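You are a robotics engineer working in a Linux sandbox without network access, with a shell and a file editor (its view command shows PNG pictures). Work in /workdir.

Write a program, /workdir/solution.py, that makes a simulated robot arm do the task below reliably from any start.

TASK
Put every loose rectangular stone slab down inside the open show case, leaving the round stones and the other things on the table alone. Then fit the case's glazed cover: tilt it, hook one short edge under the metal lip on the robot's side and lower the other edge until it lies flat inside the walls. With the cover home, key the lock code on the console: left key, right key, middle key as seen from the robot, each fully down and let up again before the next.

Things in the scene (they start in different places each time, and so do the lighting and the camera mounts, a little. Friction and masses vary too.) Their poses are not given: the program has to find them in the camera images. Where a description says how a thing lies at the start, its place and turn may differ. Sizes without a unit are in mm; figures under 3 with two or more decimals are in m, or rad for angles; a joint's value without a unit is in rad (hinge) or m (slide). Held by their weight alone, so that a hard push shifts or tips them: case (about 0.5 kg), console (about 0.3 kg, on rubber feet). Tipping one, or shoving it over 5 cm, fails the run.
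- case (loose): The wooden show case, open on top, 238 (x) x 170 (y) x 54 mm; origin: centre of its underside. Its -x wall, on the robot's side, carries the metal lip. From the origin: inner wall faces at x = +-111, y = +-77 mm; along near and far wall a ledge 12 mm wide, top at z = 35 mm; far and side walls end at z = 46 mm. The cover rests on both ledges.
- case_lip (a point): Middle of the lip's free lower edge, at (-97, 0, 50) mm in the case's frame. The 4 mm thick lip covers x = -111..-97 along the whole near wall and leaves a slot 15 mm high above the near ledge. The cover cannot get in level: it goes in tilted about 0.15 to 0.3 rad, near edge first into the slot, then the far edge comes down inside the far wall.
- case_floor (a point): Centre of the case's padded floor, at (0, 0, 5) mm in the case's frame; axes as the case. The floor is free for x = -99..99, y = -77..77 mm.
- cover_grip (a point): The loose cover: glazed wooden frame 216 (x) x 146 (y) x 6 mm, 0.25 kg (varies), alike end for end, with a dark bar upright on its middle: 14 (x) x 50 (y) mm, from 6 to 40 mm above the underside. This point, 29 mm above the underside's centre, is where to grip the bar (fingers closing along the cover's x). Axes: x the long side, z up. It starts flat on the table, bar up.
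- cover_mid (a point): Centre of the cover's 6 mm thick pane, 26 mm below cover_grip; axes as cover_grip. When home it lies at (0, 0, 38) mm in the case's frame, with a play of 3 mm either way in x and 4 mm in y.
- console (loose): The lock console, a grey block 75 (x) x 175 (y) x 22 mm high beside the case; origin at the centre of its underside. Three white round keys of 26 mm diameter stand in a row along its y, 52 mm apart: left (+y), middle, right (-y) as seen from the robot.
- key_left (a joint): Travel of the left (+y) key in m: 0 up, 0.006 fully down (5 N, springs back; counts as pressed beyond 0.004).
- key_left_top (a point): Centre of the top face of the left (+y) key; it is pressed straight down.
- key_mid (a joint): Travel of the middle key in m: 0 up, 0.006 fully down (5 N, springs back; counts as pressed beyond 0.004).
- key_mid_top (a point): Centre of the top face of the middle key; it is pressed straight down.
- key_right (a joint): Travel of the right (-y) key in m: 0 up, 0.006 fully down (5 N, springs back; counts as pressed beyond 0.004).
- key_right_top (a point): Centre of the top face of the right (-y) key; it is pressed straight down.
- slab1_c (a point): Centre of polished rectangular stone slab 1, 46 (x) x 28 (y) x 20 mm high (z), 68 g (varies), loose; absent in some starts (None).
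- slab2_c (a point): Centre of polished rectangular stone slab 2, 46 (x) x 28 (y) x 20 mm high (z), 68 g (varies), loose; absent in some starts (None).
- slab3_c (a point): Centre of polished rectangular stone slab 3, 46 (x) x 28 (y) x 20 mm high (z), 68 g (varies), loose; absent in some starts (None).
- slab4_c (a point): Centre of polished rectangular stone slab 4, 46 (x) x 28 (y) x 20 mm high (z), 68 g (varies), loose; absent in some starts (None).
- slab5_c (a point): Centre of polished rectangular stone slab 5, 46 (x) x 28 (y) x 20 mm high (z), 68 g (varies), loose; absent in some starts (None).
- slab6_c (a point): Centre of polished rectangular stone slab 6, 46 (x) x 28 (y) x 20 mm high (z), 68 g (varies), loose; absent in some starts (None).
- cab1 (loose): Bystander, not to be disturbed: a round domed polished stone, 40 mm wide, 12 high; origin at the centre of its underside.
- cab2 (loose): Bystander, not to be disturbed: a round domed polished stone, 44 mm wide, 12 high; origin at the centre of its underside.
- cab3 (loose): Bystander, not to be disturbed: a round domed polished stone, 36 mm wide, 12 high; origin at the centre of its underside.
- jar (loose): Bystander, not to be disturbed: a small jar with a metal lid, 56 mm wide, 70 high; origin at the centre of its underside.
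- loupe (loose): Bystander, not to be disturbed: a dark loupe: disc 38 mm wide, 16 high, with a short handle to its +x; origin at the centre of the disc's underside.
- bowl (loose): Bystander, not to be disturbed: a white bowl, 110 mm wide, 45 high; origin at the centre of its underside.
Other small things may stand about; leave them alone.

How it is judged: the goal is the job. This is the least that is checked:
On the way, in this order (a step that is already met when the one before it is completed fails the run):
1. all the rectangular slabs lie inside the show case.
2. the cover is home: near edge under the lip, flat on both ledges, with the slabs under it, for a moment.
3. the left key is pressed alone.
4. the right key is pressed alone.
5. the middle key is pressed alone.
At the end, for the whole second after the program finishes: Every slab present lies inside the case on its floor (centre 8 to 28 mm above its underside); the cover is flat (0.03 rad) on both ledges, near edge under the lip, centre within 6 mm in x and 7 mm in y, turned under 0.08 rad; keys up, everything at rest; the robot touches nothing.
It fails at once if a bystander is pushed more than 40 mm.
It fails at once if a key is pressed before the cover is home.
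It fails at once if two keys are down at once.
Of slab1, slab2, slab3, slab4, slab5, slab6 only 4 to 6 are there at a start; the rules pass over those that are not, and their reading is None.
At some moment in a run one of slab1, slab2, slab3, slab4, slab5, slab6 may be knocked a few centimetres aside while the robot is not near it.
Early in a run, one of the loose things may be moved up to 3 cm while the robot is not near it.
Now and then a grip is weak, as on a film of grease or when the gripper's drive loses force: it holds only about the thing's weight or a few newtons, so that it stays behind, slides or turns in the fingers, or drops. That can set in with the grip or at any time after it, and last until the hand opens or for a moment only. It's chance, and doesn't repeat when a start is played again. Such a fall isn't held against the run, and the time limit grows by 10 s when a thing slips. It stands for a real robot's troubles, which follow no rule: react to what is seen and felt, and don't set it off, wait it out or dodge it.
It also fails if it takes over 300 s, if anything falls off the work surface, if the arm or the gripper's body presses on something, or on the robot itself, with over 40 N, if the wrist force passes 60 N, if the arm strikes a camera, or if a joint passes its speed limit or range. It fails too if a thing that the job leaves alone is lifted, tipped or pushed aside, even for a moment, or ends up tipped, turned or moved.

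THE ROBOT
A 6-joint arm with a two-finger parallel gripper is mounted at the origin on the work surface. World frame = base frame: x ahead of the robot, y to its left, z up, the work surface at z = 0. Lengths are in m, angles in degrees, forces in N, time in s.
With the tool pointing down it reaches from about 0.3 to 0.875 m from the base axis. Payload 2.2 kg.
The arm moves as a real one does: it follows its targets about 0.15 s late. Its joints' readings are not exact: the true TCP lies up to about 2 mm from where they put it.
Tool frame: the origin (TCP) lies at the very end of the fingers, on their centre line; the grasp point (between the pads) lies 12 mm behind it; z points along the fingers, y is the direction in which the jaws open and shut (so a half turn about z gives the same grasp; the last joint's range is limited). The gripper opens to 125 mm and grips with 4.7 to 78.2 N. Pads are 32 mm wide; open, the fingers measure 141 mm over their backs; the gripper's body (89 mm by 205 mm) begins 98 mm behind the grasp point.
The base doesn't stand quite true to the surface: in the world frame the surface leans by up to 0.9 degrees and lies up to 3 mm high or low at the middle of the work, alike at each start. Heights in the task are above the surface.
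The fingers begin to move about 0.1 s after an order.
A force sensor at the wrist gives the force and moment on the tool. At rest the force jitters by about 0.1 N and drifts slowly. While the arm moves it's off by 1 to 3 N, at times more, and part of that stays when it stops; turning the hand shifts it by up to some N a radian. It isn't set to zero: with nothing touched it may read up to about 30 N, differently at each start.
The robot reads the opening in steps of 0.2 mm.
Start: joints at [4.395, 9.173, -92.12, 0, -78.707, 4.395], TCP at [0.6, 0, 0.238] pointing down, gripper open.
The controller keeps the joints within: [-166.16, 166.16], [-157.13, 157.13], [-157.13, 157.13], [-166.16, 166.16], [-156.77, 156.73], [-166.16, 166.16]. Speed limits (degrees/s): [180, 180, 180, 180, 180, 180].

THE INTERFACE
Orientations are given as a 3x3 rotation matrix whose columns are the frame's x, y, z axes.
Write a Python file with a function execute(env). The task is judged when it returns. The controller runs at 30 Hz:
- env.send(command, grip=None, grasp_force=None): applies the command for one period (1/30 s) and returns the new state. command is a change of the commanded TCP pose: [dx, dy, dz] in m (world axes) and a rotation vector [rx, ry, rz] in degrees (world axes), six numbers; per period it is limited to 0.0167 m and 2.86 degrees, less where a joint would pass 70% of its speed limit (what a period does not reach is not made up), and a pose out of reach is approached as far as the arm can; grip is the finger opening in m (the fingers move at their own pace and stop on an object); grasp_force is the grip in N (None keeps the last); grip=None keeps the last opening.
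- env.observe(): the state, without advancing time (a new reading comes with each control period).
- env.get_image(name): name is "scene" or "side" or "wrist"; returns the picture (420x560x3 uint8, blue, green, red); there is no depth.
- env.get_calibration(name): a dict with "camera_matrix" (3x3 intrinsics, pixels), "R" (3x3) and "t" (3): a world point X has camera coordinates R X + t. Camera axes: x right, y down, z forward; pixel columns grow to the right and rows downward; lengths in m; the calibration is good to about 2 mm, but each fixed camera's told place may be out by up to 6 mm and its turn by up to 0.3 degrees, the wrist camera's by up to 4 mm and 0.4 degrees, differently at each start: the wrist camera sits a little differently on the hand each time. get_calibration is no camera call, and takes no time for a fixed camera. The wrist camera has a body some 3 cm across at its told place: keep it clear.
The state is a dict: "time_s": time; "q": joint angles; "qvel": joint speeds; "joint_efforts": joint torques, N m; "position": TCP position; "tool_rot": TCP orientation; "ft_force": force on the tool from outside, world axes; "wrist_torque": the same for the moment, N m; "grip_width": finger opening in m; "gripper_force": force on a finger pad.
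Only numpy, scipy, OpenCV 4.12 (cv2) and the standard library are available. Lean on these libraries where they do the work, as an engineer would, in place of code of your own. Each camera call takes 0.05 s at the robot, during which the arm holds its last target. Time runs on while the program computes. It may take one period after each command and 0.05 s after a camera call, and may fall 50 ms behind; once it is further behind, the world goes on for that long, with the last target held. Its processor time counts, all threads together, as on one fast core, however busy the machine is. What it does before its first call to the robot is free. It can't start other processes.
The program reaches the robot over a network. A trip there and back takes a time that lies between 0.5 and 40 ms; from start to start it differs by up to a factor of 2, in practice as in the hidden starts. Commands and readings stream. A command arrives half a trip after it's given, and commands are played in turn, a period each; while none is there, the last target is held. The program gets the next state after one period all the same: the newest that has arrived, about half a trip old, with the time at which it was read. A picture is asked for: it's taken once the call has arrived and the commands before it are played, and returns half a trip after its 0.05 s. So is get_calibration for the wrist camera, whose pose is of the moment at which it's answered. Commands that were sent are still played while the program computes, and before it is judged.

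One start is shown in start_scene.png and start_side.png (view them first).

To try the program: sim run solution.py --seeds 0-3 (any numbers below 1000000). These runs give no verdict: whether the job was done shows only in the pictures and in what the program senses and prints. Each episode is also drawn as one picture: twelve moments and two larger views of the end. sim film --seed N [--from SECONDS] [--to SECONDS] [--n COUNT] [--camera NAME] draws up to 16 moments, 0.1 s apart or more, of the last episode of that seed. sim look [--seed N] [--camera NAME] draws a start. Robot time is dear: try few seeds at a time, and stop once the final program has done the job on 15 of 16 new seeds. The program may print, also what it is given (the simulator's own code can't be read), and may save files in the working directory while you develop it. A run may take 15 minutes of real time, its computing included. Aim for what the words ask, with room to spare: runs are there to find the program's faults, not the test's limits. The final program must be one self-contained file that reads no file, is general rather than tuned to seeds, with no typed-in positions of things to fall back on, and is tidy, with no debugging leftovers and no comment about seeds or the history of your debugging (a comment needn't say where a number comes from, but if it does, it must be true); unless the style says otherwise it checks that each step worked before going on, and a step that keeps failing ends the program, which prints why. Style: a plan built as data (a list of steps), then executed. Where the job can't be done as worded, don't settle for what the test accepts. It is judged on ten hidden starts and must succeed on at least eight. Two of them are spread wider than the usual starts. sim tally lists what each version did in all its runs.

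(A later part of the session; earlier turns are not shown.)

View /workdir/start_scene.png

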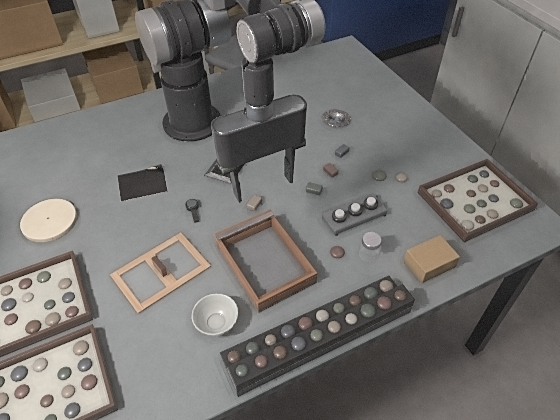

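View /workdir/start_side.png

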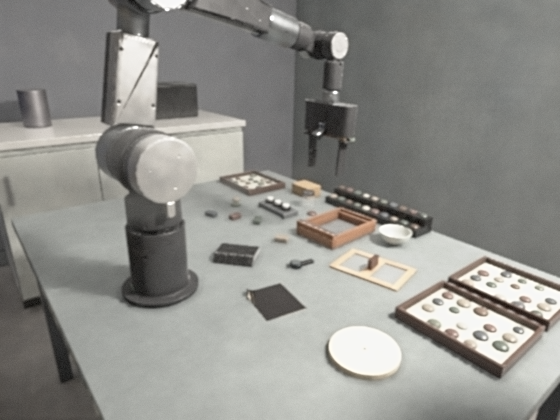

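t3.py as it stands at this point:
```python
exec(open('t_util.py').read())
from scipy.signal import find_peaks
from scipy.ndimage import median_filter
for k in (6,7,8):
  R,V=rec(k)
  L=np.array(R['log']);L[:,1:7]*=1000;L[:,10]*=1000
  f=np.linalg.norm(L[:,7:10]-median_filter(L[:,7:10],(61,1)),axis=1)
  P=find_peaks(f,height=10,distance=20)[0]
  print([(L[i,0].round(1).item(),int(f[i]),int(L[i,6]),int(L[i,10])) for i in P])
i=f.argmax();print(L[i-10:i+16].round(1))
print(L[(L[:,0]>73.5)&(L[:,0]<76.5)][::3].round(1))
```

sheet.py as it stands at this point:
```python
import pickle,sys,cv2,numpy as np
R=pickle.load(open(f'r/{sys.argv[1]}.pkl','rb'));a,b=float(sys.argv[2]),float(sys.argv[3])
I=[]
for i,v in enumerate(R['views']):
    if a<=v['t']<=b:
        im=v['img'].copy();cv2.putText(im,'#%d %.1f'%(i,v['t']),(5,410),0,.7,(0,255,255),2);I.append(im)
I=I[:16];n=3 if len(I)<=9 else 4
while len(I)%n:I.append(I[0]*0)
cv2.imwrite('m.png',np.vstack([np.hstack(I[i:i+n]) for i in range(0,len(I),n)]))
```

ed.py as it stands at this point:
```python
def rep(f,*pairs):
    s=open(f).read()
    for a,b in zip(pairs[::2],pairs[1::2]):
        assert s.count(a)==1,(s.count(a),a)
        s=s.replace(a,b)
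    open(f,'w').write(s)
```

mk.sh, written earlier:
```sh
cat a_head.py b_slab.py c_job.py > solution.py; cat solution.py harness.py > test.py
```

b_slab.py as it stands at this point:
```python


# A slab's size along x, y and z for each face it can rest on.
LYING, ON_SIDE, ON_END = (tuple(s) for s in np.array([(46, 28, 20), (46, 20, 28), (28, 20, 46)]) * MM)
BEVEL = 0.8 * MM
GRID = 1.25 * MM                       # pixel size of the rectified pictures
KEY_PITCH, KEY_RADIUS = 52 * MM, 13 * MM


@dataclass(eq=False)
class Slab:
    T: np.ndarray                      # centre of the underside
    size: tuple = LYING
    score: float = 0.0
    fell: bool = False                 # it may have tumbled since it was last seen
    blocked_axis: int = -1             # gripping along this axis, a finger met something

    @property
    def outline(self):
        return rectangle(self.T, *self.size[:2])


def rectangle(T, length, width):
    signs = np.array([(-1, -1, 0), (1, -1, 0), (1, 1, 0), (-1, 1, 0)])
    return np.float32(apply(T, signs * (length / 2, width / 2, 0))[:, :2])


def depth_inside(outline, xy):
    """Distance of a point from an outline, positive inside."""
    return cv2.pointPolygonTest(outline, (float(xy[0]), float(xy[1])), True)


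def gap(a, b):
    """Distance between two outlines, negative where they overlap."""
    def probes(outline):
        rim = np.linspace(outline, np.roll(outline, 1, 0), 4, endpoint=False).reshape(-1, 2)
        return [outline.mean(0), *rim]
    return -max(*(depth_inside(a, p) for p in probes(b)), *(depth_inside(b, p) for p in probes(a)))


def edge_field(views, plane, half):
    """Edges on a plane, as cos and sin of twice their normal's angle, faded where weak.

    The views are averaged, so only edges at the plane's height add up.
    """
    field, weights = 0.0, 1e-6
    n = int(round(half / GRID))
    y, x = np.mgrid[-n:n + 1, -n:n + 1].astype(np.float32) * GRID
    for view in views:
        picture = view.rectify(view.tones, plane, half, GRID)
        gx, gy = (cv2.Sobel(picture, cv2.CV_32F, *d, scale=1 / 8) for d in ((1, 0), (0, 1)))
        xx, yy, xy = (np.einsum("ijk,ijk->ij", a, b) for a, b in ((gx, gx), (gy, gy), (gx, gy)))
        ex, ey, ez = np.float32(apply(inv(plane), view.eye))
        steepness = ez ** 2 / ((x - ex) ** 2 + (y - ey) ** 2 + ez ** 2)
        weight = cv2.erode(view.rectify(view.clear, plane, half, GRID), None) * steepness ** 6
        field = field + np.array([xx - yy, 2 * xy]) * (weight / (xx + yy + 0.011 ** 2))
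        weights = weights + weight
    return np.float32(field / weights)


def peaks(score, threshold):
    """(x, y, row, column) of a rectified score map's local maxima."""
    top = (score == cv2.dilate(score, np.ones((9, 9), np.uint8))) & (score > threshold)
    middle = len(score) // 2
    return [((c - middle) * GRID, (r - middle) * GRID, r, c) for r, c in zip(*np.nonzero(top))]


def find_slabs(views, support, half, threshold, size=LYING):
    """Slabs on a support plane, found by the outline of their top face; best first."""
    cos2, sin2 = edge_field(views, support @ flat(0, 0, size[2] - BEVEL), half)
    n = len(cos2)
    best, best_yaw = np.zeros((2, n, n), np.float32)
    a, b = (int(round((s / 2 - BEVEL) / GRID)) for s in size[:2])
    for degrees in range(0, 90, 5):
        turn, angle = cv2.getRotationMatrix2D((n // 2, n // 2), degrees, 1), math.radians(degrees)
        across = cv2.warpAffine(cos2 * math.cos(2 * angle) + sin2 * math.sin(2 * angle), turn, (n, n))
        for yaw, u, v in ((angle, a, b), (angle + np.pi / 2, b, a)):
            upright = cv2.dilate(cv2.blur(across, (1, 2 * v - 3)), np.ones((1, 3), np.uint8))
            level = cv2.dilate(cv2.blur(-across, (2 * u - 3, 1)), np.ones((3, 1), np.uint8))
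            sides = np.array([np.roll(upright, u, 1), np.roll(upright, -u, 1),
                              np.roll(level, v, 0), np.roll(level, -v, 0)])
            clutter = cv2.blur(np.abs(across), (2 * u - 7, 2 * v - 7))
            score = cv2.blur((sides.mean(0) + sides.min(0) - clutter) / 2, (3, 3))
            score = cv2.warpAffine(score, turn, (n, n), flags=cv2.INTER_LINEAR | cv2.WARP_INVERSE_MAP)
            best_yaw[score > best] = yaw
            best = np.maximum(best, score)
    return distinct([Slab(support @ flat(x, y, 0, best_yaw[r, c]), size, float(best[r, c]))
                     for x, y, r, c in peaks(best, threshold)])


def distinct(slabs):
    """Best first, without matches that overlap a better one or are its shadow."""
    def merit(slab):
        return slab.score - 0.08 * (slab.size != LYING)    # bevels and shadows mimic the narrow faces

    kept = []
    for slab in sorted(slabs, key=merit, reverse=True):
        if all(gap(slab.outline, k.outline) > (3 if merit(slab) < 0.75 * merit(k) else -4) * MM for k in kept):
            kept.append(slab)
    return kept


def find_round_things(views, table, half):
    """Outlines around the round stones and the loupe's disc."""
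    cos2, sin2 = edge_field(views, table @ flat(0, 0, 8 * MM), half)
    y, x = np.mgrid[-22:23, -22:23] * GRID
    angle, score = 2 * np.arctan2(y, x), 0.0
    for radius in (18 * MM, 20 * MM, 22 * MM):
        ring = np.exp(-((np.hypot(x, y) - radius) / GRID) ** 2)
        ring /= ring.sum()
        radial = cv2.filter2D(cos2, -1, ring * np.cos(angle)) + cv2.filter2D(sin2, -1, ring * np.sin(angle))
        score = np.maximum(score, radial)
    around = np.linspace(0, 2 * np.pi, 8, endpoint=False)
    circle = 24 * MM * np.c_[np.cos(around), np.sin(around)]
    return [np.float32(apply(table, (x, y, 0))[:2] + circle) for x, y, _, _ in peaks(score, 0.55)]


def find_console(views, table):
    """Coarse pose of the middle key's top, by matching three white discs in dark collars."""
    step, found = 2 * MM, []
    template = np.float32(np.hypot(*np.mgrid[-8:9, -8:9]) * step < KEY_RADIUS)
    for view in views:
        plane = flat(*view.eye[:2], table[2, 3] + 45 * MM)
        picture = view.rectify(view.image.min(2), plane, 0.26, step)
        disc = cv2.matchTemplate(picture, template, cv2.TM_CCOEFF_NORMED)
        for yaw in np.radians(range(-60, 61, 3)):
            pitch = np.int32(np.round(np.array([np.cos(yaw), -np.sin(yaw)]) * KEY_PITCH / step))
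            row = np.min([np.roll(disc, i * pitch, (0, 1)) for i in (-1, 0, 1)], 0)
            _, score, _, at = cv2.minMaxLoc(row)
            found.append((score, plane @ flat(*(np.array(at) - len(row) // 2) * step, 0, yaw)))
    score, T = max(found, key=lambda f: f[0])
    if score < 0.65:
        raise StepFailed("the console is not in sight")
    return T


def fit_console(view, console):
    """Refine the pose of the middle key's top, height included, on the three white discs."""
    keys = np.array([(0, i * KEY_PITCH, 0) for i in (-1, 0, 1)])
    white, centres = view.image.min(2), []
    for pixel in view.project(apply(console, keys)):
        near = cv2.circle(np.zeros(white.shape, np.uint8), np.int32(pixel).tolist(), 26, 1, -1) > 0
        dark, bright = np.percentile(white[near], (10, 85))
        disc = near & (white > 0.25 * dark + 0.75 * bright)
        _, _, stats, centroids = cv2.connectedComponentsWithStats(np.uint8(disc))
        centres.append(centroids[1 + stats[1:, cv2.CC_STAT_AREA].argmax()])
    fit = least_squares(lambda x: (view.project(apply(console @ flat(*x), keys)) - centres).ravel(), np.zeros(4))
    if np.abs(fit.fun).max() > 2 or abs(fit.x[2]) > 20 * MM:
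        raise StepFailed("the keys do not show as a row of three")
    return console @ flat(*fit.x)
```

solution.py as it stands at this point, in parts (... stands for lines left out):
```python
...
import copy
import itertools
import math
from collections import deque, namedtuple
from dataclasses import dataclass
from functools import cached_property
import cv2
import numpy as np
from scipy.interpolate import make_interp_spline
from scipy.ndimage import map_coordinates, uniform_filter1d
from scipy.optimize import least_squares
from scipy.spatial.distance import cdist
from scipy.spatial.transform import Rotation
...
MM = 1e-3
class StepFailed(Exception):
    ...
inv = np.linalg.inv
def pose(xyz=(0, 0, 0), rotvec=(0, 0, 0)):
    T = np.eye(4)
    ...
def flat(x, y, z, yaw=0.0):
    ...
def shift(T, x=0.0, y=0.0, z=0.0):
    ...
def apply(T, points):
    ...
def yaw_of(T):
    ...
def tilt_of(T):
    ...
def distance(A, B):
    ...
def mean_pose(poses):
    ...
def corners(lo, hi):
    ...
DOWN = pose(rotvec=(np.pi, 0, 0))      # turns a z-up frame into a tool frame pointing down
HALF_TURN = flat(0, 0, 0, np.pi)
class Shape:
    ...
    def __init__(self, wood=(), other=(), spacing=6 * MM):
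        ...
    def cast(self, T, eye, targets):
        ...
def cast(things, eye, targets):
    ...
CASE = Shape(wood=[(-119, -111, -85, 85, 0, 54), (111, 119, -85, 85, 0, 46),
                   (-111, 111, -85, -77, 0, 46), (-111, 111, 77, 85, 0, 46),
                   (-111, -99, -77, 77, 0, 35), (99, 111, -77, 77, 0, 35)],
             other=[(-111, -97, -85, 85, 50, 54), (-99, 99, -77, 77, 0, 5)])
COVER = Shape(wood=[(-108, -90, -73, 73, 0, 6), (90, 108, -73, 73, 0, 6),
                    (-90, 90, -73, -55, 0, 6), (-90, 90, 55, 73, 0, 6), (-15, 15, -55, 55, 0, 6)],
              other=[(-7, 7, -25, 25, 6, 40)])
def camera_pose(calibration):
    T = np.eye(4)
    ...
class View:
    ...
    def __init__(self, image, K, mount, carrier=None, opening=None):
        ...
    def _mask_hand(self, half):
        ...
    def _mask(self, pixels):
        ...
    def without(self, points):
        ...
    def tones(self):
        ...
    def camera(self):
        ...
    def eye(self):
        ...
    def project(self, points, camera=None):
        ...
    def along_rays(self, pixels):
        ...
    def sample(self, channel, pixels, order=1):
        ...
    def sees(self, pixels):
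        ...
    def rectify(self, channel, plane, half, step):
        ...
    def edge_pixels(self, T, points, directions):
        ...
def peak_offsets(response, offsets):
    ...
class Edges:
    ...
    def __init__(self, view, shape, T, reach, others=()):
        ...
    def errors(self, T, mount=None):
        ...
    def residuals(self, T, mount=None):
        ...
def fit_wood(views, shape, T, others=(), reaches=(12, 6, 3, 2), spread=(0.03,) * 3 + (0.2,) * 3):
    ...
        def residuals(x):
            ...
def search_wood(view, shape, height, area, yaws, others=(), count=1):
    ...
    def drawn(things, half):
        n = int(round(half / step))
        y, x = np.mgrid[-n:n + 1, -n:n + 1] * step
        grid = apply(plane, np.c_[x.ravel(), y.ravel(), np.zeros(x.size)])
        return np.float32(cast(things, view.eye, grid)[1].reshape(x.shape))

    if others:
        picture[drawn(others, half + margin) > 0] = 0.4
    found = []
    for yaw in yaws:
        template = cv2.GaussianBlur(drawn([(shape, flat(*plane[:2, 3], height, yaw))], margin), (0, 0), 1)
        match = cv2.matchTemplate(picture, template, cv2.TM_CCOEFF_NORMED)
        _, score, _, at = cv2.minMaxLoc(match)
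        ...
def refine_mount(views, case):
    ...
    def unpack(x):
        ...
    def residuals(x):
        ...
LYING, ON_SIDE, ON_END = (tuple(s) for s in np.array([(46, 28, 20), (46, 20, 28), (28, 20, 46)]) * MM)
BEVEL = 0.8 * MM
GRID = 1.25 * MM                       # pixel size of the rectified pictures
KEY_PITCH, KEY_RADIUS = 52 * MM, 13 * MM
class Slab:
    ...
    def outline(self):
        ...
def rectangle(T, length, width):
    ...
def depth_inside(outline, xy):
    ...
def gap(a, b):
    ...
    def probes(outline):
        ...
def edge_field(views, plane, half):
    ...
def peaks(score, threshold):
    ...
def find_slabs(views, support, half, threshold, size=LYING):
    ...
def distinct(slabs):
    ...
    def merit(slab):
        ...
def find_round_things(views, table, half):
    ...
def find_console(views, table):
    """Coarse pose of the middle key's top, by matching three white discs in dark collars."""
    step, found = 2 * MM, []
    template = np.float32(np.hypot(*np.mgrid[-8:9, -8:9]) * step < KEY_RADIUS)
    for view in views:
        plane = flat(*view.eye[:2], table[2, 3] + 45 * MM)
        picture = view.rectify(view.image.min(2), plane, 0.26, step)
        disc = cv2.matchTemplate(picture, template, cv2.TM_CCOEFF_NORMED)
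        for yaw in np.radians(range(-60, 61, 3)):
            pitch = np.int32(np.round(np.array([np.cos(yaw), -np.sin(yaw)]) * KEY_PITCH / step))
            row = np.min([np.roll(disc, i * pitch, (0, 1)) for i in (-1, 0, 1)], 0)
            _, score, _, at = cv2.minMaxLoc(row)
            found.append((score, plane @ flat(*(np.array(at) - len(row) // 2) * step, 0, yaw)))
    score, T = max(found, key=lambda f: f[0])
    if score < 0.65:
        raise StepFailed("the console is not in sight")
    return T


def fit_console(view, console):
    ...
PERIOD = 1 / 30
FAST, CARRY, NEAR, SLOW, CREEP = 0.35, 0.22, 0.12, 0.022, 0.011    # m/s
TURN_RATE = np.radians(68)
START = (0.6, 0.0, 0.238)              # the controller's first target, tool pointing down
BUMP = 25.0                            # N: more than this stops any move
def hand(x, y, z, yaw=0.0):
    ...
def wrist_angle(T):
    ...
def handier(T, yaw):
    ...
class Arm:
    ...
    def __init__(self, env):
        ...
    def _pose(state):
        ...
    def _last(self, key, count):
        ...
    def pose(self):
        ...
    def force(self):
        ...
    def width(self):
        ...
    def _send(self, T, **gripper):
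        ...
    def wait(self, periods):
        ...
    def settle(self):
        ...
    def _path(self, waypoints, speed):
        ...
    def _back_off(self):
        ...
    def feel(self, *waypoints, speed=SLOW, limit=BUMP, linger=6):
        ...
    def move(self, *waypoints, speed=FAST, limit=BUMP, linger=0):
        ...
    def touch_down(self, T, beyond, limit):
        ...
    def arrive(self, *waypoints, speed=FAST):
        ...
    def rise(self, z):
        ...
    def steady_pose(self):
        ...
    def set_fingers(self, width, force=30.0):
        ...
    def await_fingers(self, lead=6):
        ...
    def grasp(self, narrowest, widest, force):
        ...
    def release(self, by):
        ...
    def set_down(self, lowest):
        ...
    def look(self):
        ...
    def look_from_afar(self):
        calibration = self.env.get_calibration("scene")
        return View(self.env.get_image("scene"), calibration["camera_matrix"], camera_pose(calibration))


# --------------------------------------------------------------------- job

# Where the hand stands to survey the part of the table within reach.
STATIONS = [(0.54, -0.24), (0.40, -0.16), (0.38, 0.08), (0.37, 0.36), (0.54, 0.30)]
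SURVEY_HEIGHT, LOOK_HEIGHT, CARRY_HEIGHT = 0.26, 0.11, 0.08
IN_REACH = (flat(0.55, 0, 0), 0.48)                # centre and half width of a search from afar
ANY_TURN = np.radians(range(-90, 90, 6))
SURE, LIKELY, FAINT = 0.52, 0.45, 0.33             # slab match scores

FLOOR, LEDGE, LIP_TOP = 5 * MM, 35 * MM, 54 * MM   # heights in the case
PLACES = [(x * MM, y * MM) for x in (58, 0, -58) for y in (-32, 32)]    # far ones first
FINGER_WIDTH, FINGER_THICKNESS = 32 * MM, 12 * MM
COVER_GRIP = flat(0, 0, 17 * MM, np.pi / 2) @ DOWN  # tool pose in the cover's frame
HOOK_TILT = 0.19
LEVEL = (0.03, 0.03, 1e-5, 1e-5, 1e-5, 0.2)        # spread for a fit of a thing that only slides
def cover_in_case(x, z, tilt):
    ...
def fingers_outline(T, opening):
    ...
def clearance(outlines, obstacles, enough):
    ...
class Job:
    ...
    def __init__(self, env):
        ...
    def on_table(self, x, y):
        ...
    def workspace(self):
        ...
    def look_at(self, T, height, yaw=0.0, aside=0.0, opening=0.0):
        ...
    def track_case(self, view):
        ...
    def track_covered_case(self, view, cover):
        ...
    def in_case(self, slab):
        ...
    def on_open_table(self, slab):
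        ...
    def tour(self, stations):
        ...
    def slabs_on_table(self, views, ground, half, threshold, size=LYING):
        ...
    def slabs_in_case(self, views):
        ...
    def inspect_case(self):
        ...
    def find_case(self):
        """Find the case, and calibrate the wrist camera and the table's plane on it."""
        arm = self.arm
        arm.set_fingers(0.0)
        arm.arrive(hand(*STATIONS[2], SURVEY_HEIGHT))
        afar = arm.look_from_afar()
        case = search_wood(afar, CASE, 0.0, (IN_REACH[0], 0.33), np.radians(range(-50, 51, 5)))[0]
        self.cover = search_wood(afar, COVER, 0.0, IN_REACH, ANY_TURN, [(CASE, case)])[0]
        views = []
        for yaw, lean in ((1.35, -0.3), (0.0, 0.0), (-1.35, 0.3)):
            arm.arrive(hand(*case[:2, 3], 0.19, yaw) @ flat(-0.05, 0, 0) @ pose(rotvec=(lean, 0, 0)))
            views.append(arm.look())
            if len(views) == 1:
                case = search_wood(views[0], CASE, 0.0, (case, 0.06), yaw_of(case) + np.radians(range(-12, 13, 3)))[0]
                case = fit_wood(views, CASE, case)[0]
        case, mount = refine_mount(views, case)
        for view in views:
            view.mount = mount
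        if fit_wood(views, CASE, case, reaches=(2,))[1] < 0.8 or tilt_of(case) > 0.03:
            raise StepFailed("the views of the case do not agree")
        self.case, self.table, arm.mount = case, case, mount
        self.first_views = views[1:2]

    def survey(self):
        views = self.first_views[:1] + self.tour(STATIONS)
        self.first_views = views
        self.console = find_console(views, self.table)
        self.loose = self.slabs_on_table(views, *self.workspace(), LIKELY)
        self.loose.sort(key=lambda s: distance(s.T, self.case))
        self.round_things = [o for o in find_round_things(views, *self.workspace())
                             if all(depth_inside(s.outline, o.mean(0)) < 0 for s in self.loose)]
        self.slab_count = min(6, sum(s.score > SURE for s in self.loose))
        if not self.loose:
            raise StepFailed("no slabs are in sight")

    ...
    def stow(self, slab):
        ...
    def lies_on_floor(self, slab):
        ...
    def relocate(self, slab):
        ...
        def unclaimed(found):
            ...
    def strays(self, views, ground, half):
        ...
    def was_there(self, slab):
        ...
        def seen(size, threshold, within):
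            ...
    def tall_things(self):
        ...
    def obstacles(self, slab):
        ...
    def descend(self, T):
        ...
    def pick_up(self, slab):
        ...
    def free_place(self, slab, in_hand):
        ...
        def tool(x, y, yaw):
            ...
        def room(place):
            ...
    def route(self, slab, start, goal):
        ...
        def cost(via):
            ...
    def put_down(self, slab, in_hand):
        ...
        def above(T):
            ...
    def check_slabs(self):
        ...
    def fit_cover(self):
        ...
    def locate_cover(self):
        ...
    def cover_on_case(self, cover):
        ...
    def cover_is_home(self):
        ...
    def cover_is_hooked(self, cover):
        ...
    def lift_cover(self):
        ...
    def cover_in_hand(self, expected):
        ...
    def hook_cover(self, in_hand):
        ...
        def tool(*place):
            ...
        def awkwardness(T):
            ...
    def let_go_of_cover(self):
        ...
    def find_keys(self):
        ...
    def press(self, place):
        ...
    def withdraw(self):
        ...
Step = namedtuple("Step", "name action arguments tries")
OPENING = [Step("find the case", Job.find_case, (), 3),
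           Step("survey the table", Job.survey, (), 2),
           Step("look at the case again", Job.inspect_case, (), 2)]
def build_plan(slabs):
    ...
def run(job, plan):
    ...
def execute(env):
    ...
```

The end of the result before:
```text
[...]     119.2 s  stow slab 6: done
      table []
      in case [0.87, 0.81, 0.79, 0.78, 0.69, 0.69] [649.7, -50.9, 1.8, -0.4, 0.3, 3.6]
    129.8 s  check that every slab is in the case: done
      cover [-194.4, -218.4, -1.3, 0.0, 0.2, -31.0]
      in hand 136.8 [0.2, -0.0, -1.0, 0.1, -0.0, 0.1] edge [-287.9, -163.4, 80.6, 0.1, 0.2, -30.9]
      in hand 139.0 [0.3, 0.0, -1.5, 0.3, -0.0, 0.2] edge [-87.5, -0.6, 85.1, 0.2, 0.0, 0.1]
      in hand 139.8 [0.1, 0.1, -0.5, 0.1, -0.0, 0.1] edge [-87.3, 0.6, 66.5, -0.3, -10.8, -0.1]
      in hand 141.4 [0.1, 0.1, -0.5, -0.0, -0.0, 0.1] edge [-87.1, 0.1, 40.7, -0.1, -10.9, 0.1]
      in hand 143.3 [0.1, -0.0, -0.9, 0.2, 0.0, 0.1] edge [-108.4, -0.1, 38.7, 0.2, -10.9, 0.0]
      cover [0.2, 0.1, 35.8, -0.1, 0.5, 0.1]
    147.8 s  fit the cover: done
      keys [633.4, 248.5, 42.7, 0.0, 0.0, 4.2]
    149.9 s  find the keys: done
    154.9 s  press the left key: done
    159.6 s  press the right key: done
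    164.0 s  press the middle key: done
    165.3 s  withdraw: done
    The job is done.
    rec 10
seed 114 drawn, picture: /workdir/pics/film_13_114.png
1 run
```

```bash
cd /workdir; cat > t3.py <<'E'
exec(open('t_util.py').read())
R,V=rec(9);P=flat(.576,.110,.001)
for i in range(9): print(i,V[i].eye,[round(s.score,2) for s in find_slabs([V[i]],P,.04,.2)])
print([round(s.score,2) for s in find_slabs([V[i] for i in (1,3,4,5,6,7)],P,.04,.2)])
E
python3 t3.py; python3 sheet.py 9 0 23
```

View /workdir/m.png

```text
0 [ 0.62 -0.04  0.39] []
1 [ 0.7  -0.08  0.4 ] []
2 [ 0.61 -0.12  0.39] []
3 [ 0.62 -0.25  0.47] []
4 [ 0.48 -0.17  0.47] [0.23]
5 [0.45 0.07 0.47] []
6 [0.44 0.35 0.47] []
7 [0.61 0.29 0.47] [0.66]
8 [ 0.7  -0.08  0.36] []
[0.52]
```

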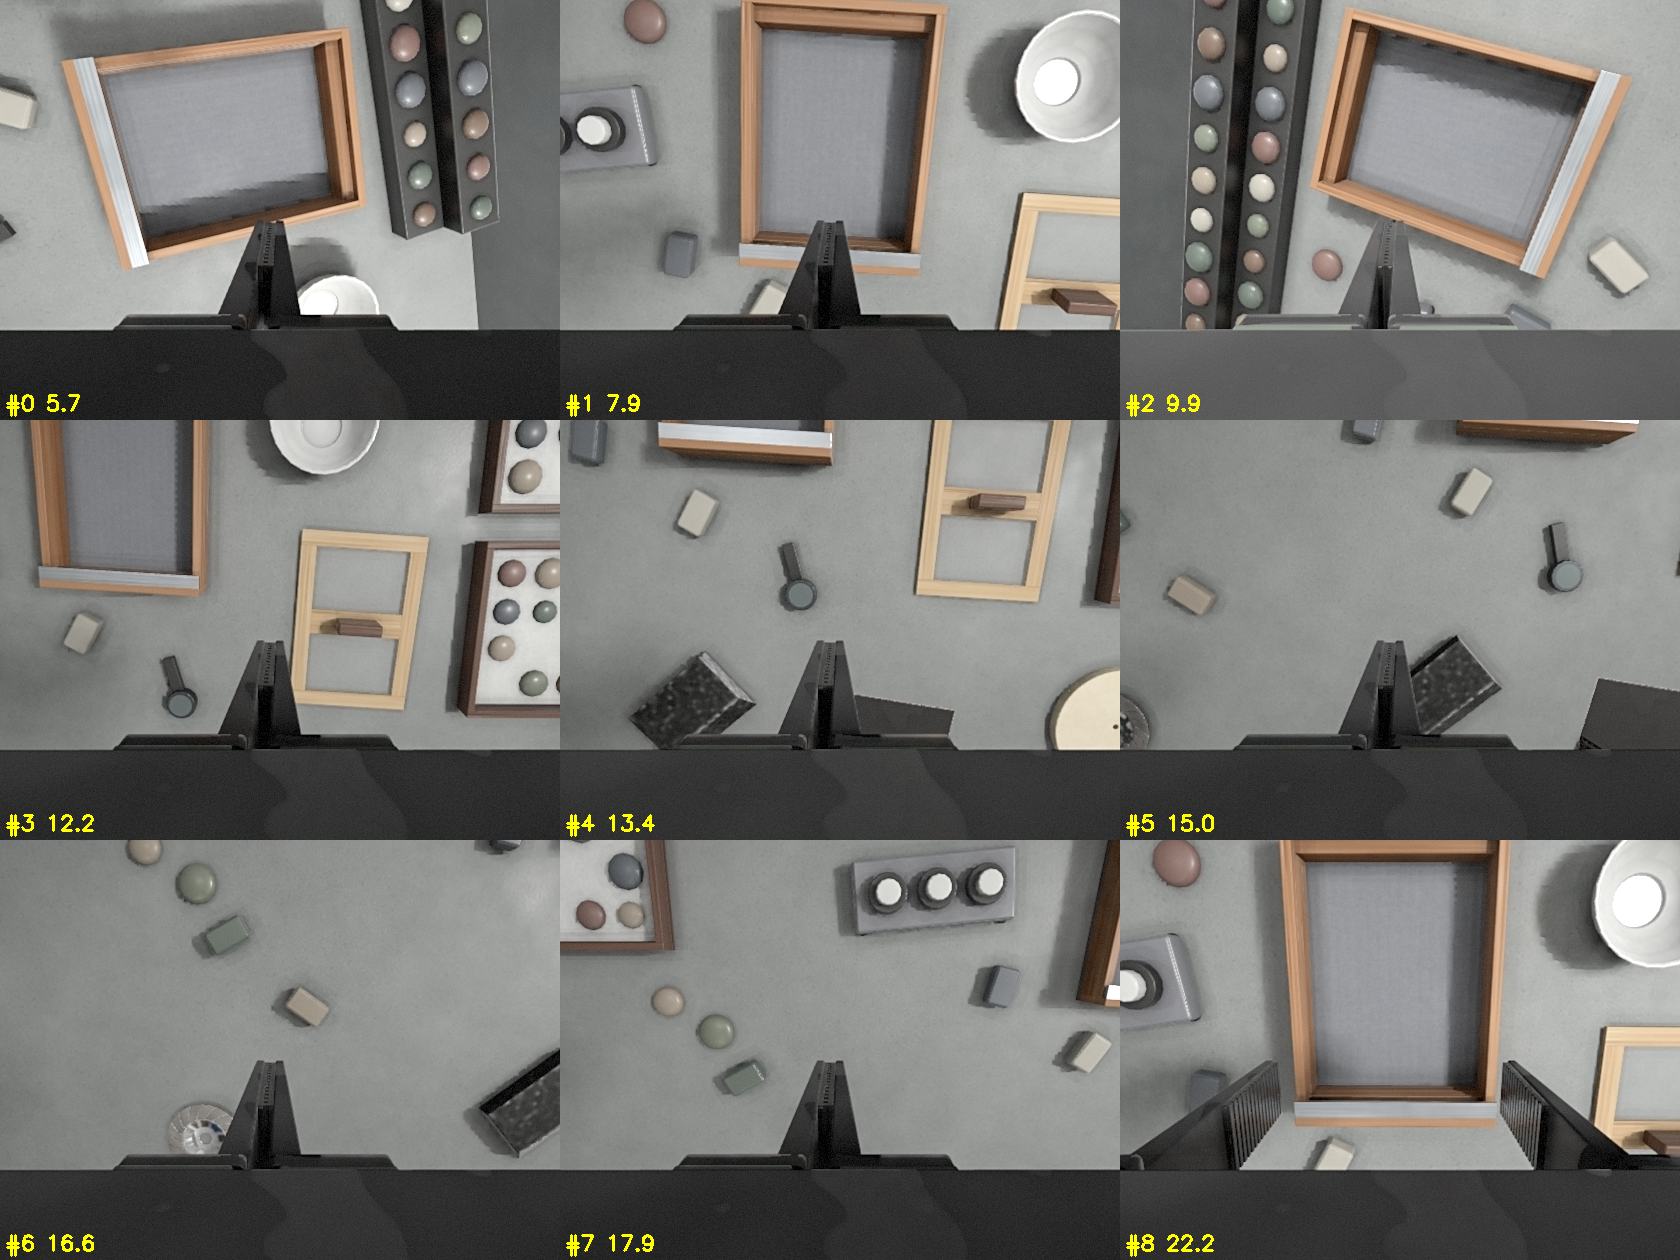

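```bash
cd /workdir; python3 - <<'E'
from ed import rep
rep('c_job.py','[(0.54, -0.24), (0.40, -0.16), (0.38, 0.08), (0.37, 0.36), (0.54, 0.30)]','[(0.54, -0.22), (0.39, -0.14), (0.37, 0.06), (0.35, 0.25),\n            (0.35, 0.44), (0.51, 0.39), (0.62, 0.23), (0.50, 0.13)]',
'''        self.first_views = views[1:2]
''','','''        views = self.first_views[:1] + self.tour(STATIONS)
        self.first_views = views
''','''        views = self.first_views = self.tour(STATIONS)
''')
rep('b_slab.py','steepness ** 6','steepness ** 8')
E
sh mk.sh; cat > f.sh <<'E'
grep -v -E "in hand|reloc True|stow slab .: done|in case|press the .*: done|find the .*done|survey the table|look at the case|withdraw|drawn"
E
time sim run test.py --seeds 200-203 > o2.txt; sh f.sh < o2.txt
```

```text
seed 200: ran (144.07 s, 8.14 s of it while the program computed)
  peaks (forces smoothed over 0.04 s; joint_speed as a share of its limit): {'wrist_N': 15.45, 'joint_speed': 0.52}
  printed:
      table [(375, 220, 2, 20, 0.76), (320, 294, 2, 20, 0.69), (444, 80, 3, 20, 0.68), (450, 1, 3, 20, 0.67)]
      table []
    105.2 s  check that every slab is in the case: done
      cover [-86.6, -305.5, -1.7, 0.0, -0.1, 84.8]
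      cover [0.5, -0.0, 37.4, -0.1, -0.4, 0.1]
    124.0 s  fit the cover: done
      keys [607.2, 256.2, 43.3, 0.0, 0.0, 1.4]
    The job is done.
    rec 13
seed 201: ran (166.13 s, 14.31 s of it while the program computed)
  peaks (forces smoothed over 0.04 s; joint_speed as a share of its limit): {'wrist_N': 13.88, 'joint_speed': 0.53}
  printed:
      table [(440, 3, 3, 20, 0.69), (400, 287, 2, 20, 0.68), (372, 212, 2, 20, 0.66), (456, 55, 3, 20, 0.66), (519, 141, 2, 20, 0.64)]
      table []
    127.7 s  check that every slab is in the case: done
      cover [-85.3, -253.7, -1.5, 0.0, -0.2, -9.0]
      cover [0.5, 0.1, 37.2, -0.3, -0.5, -0.1]
    146.2 s  fit the cover: done
      keys [613.7, 255.7, 43.3, 0.0, 0.0, 4.4]
    The job is done.
    rec 14
seed 202: ran (144.73 s, 9.79 s of it while the program computed)
  peaks (forces smoothed over 0.04 s; joint_speed as a share of its limit): {'wrist_N': 12.36, 'joint_speed': 0.51}
  printed:
      table [(451, 266, 0, 20, 0.77), (539, 420, -2, 20, 0.72), (431, 20, 2, 20, 0.66), (537, 185, 0, 20, 0.66)]
      table []
    107.2 s  check that every slab is in the case: done
      cover [-84.6, -284.7, -1.2, 0.1, -0.2, 53.1]
      cover [0.1, -0.4, 37.9, -0.7, -0.2, 0.0]
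    124.9 s  fit the cover: done
      keys [632.1, 265.5, 42.5, 0.0, 0.0, 11.0]
    The job is done.
    rec 12
seed 203: ran (36.2 s, 10.58 s of it while the program computed)
  peaks (forces smoothed over 0.04 s; joint_speed as a share of its limit): {'wrist_N': 2.13, 'joint_speed': 0.64}
  printed:
     15.7 s  find the case, try 1: the views of the case do not agree
     25.6 s  find the case, try 2: the views of the case do not agree
     34.8 s  find the case, try 3: the views of the case do not agree
    Stopped: could not find the case.
    rec 11
4 run

real	2m53.657s
user	0m0.043s
sys	0m0.005s
```

```bash
cd /workdir; python3 sheet.py 11 0 26; sim look --seed 203 --camera scene
```

View /workdir/m.png

```text
picture: /workdir/pics/look_28.png
```

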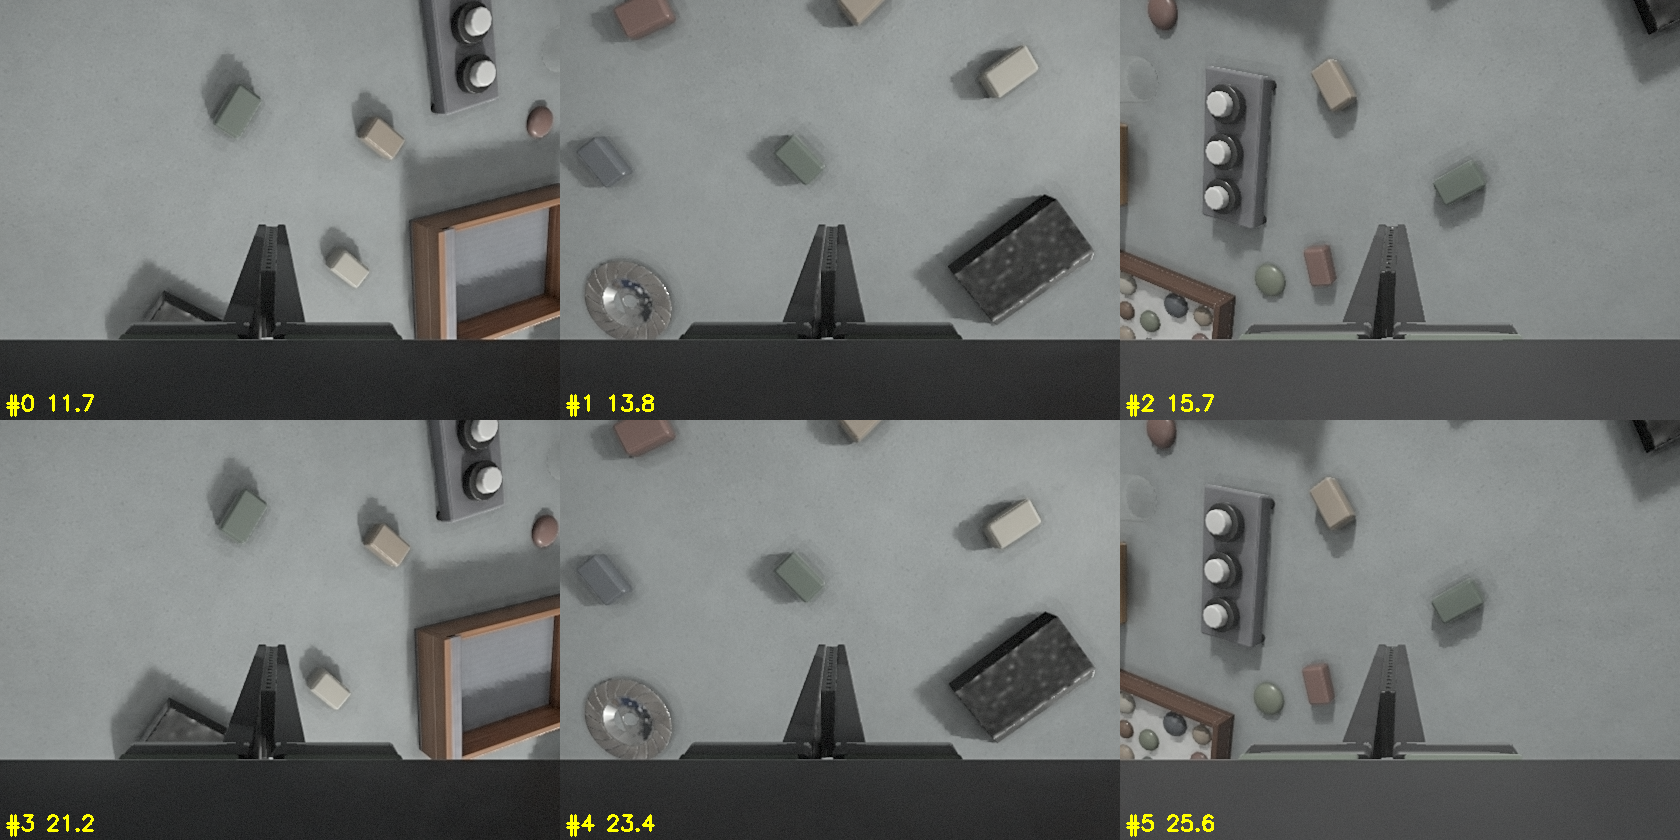

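```bash
cd /workdir; cat > t5.py <<'E'
exec(open('t_util.py').read())
import glob
c=pickle.load(open('d/p0.pkl','rb'))[0]['scal']
src=open('solution.py').read()
F=sorted(glob.glob('pics/look_*.png'));O=[]
exec(src.replace('picture, template, cv2.TM_CCOEFF_NORMED)\n        _, score','picture, template, cv2.TM_CCOEFF)\n        MM_.append(match);_, score'))
for f in F:
    im=cv2.imread(f);v=View(im,c['camera_matrix'],camera_pose(c));out=[]
    MM_=[];C=search_wood(v,CASE,0,(IN_REACH[0],.33),np.radians(range(-50,51,5)))[0]
    def margin():
        m=np.max(MM_,0);_,a,_,at=cv2.minMaxLoc(m);cv2.circle(m,at,25,0,-1);return round(a),round(m.max())
    out.append(margin());MM_=[]
    L=search_wood(v,COVER,0,IN_REACH,ANY_TURN,[(CASE,C)])[0];out.append(margin())
    print(f,p6(C)[:2],p6(L)[:2],out)
    for T,l,w,z in((C,.238,.17,.046),(L,.216,.146,.006)):
        cv2.polylines(im,[np.int32(v.project(np.c_[rectangle(T,l,w),[z]*4]))],True,(0,255,0))
    O.append(im[160:370,60:380])
O+=[O[0]*0]*(25-len(O))
cv2.imwrite('m.png',np.vstack([np.hstack(O[i:i+5]) for i in range(0,25,5)]))
E
python3 t5.py
```

View /workdir/m.png

```text
pics/look_10.png [664.0, -84.0] [505.0, -342.0] [(1315, 433), (1008, 573)]
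pics/look_11.png [625.0, -60.0] [565.0, -321.0] [(1286, 364), (963, 548)]
pics/look_12.png [622.0, 9.0] [571.0, -237.0] [(1310, 423), (973, 540)]
pics/look_13.png [652.0, -12.0] [421.0, -273.0] [(1314, 492), (1078, 633)]
pics/look_14.png [646.0, -63.0] [496.0, -306.0] [(1391, 500), (1099, 628)]
pics/look_15.png [613.0, -6.0] [559.0, -315.0] [(1462, 470), (1102, 692)]
pics/look_16.png [673.0, -27.0] [424.0, -327.0] [(1279, 430), (1036, 584)]
pics/look_17.png [664.0, -57.0] [460.0, -240.0] [(1167, 397), (1006, 587)]
pics/look_18.png [625.0, 12.0] [415.0, -366.0] [(1374, 467), (998, 577)]
pics/look_19.png [607.0, -24.0] [520.0, -288.0] [(1393, 476), (1131, 620)]
pics/look_20.png [595.0, -27.0] [469.0, -255.0] [(1167, 452), (1042, 598)]
pics/look_21.png [610.0, -15.0] [541.0, -255.0] [(1240, 406), (1000, 572)]
pics/look_22.png [643.0, -48.0] [469.0, -282.0] [(1303, 391), (994, 582)]
pics/look_23.png [631.0, -15.0] [553.0, -333.0] [(1348, 438), (1080, 630)]
pics/look_24.png [610.0, -24.0] [538.0, -357.0] [(1366, 414), (835, 491)]
pics/look_25.png [658.0, -33.0] [508.0, -357.0] [(1143, 371), (955, 601)]
pics/look_26.png [640.0, -45.0] [466.0, -309.0] [(1315, 516), (997, 606)]
pics/look_27.png [616.0, 9.0] [517.0, -240.0] [(1341, 494), (1047, 571)]
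pics/look_28.png [649.0, 0.0] [562.0, -279.0] [(1322, 459), (1046, 589)]
pics/look_8.png [634.0, -12.0] [505.0, -315.0] [(1251, 455), (1107, 585)]
pics/look_9.png [682.0, -87.0] [556.0, -330.0] [(1290, 412), (1049, 572)]
```

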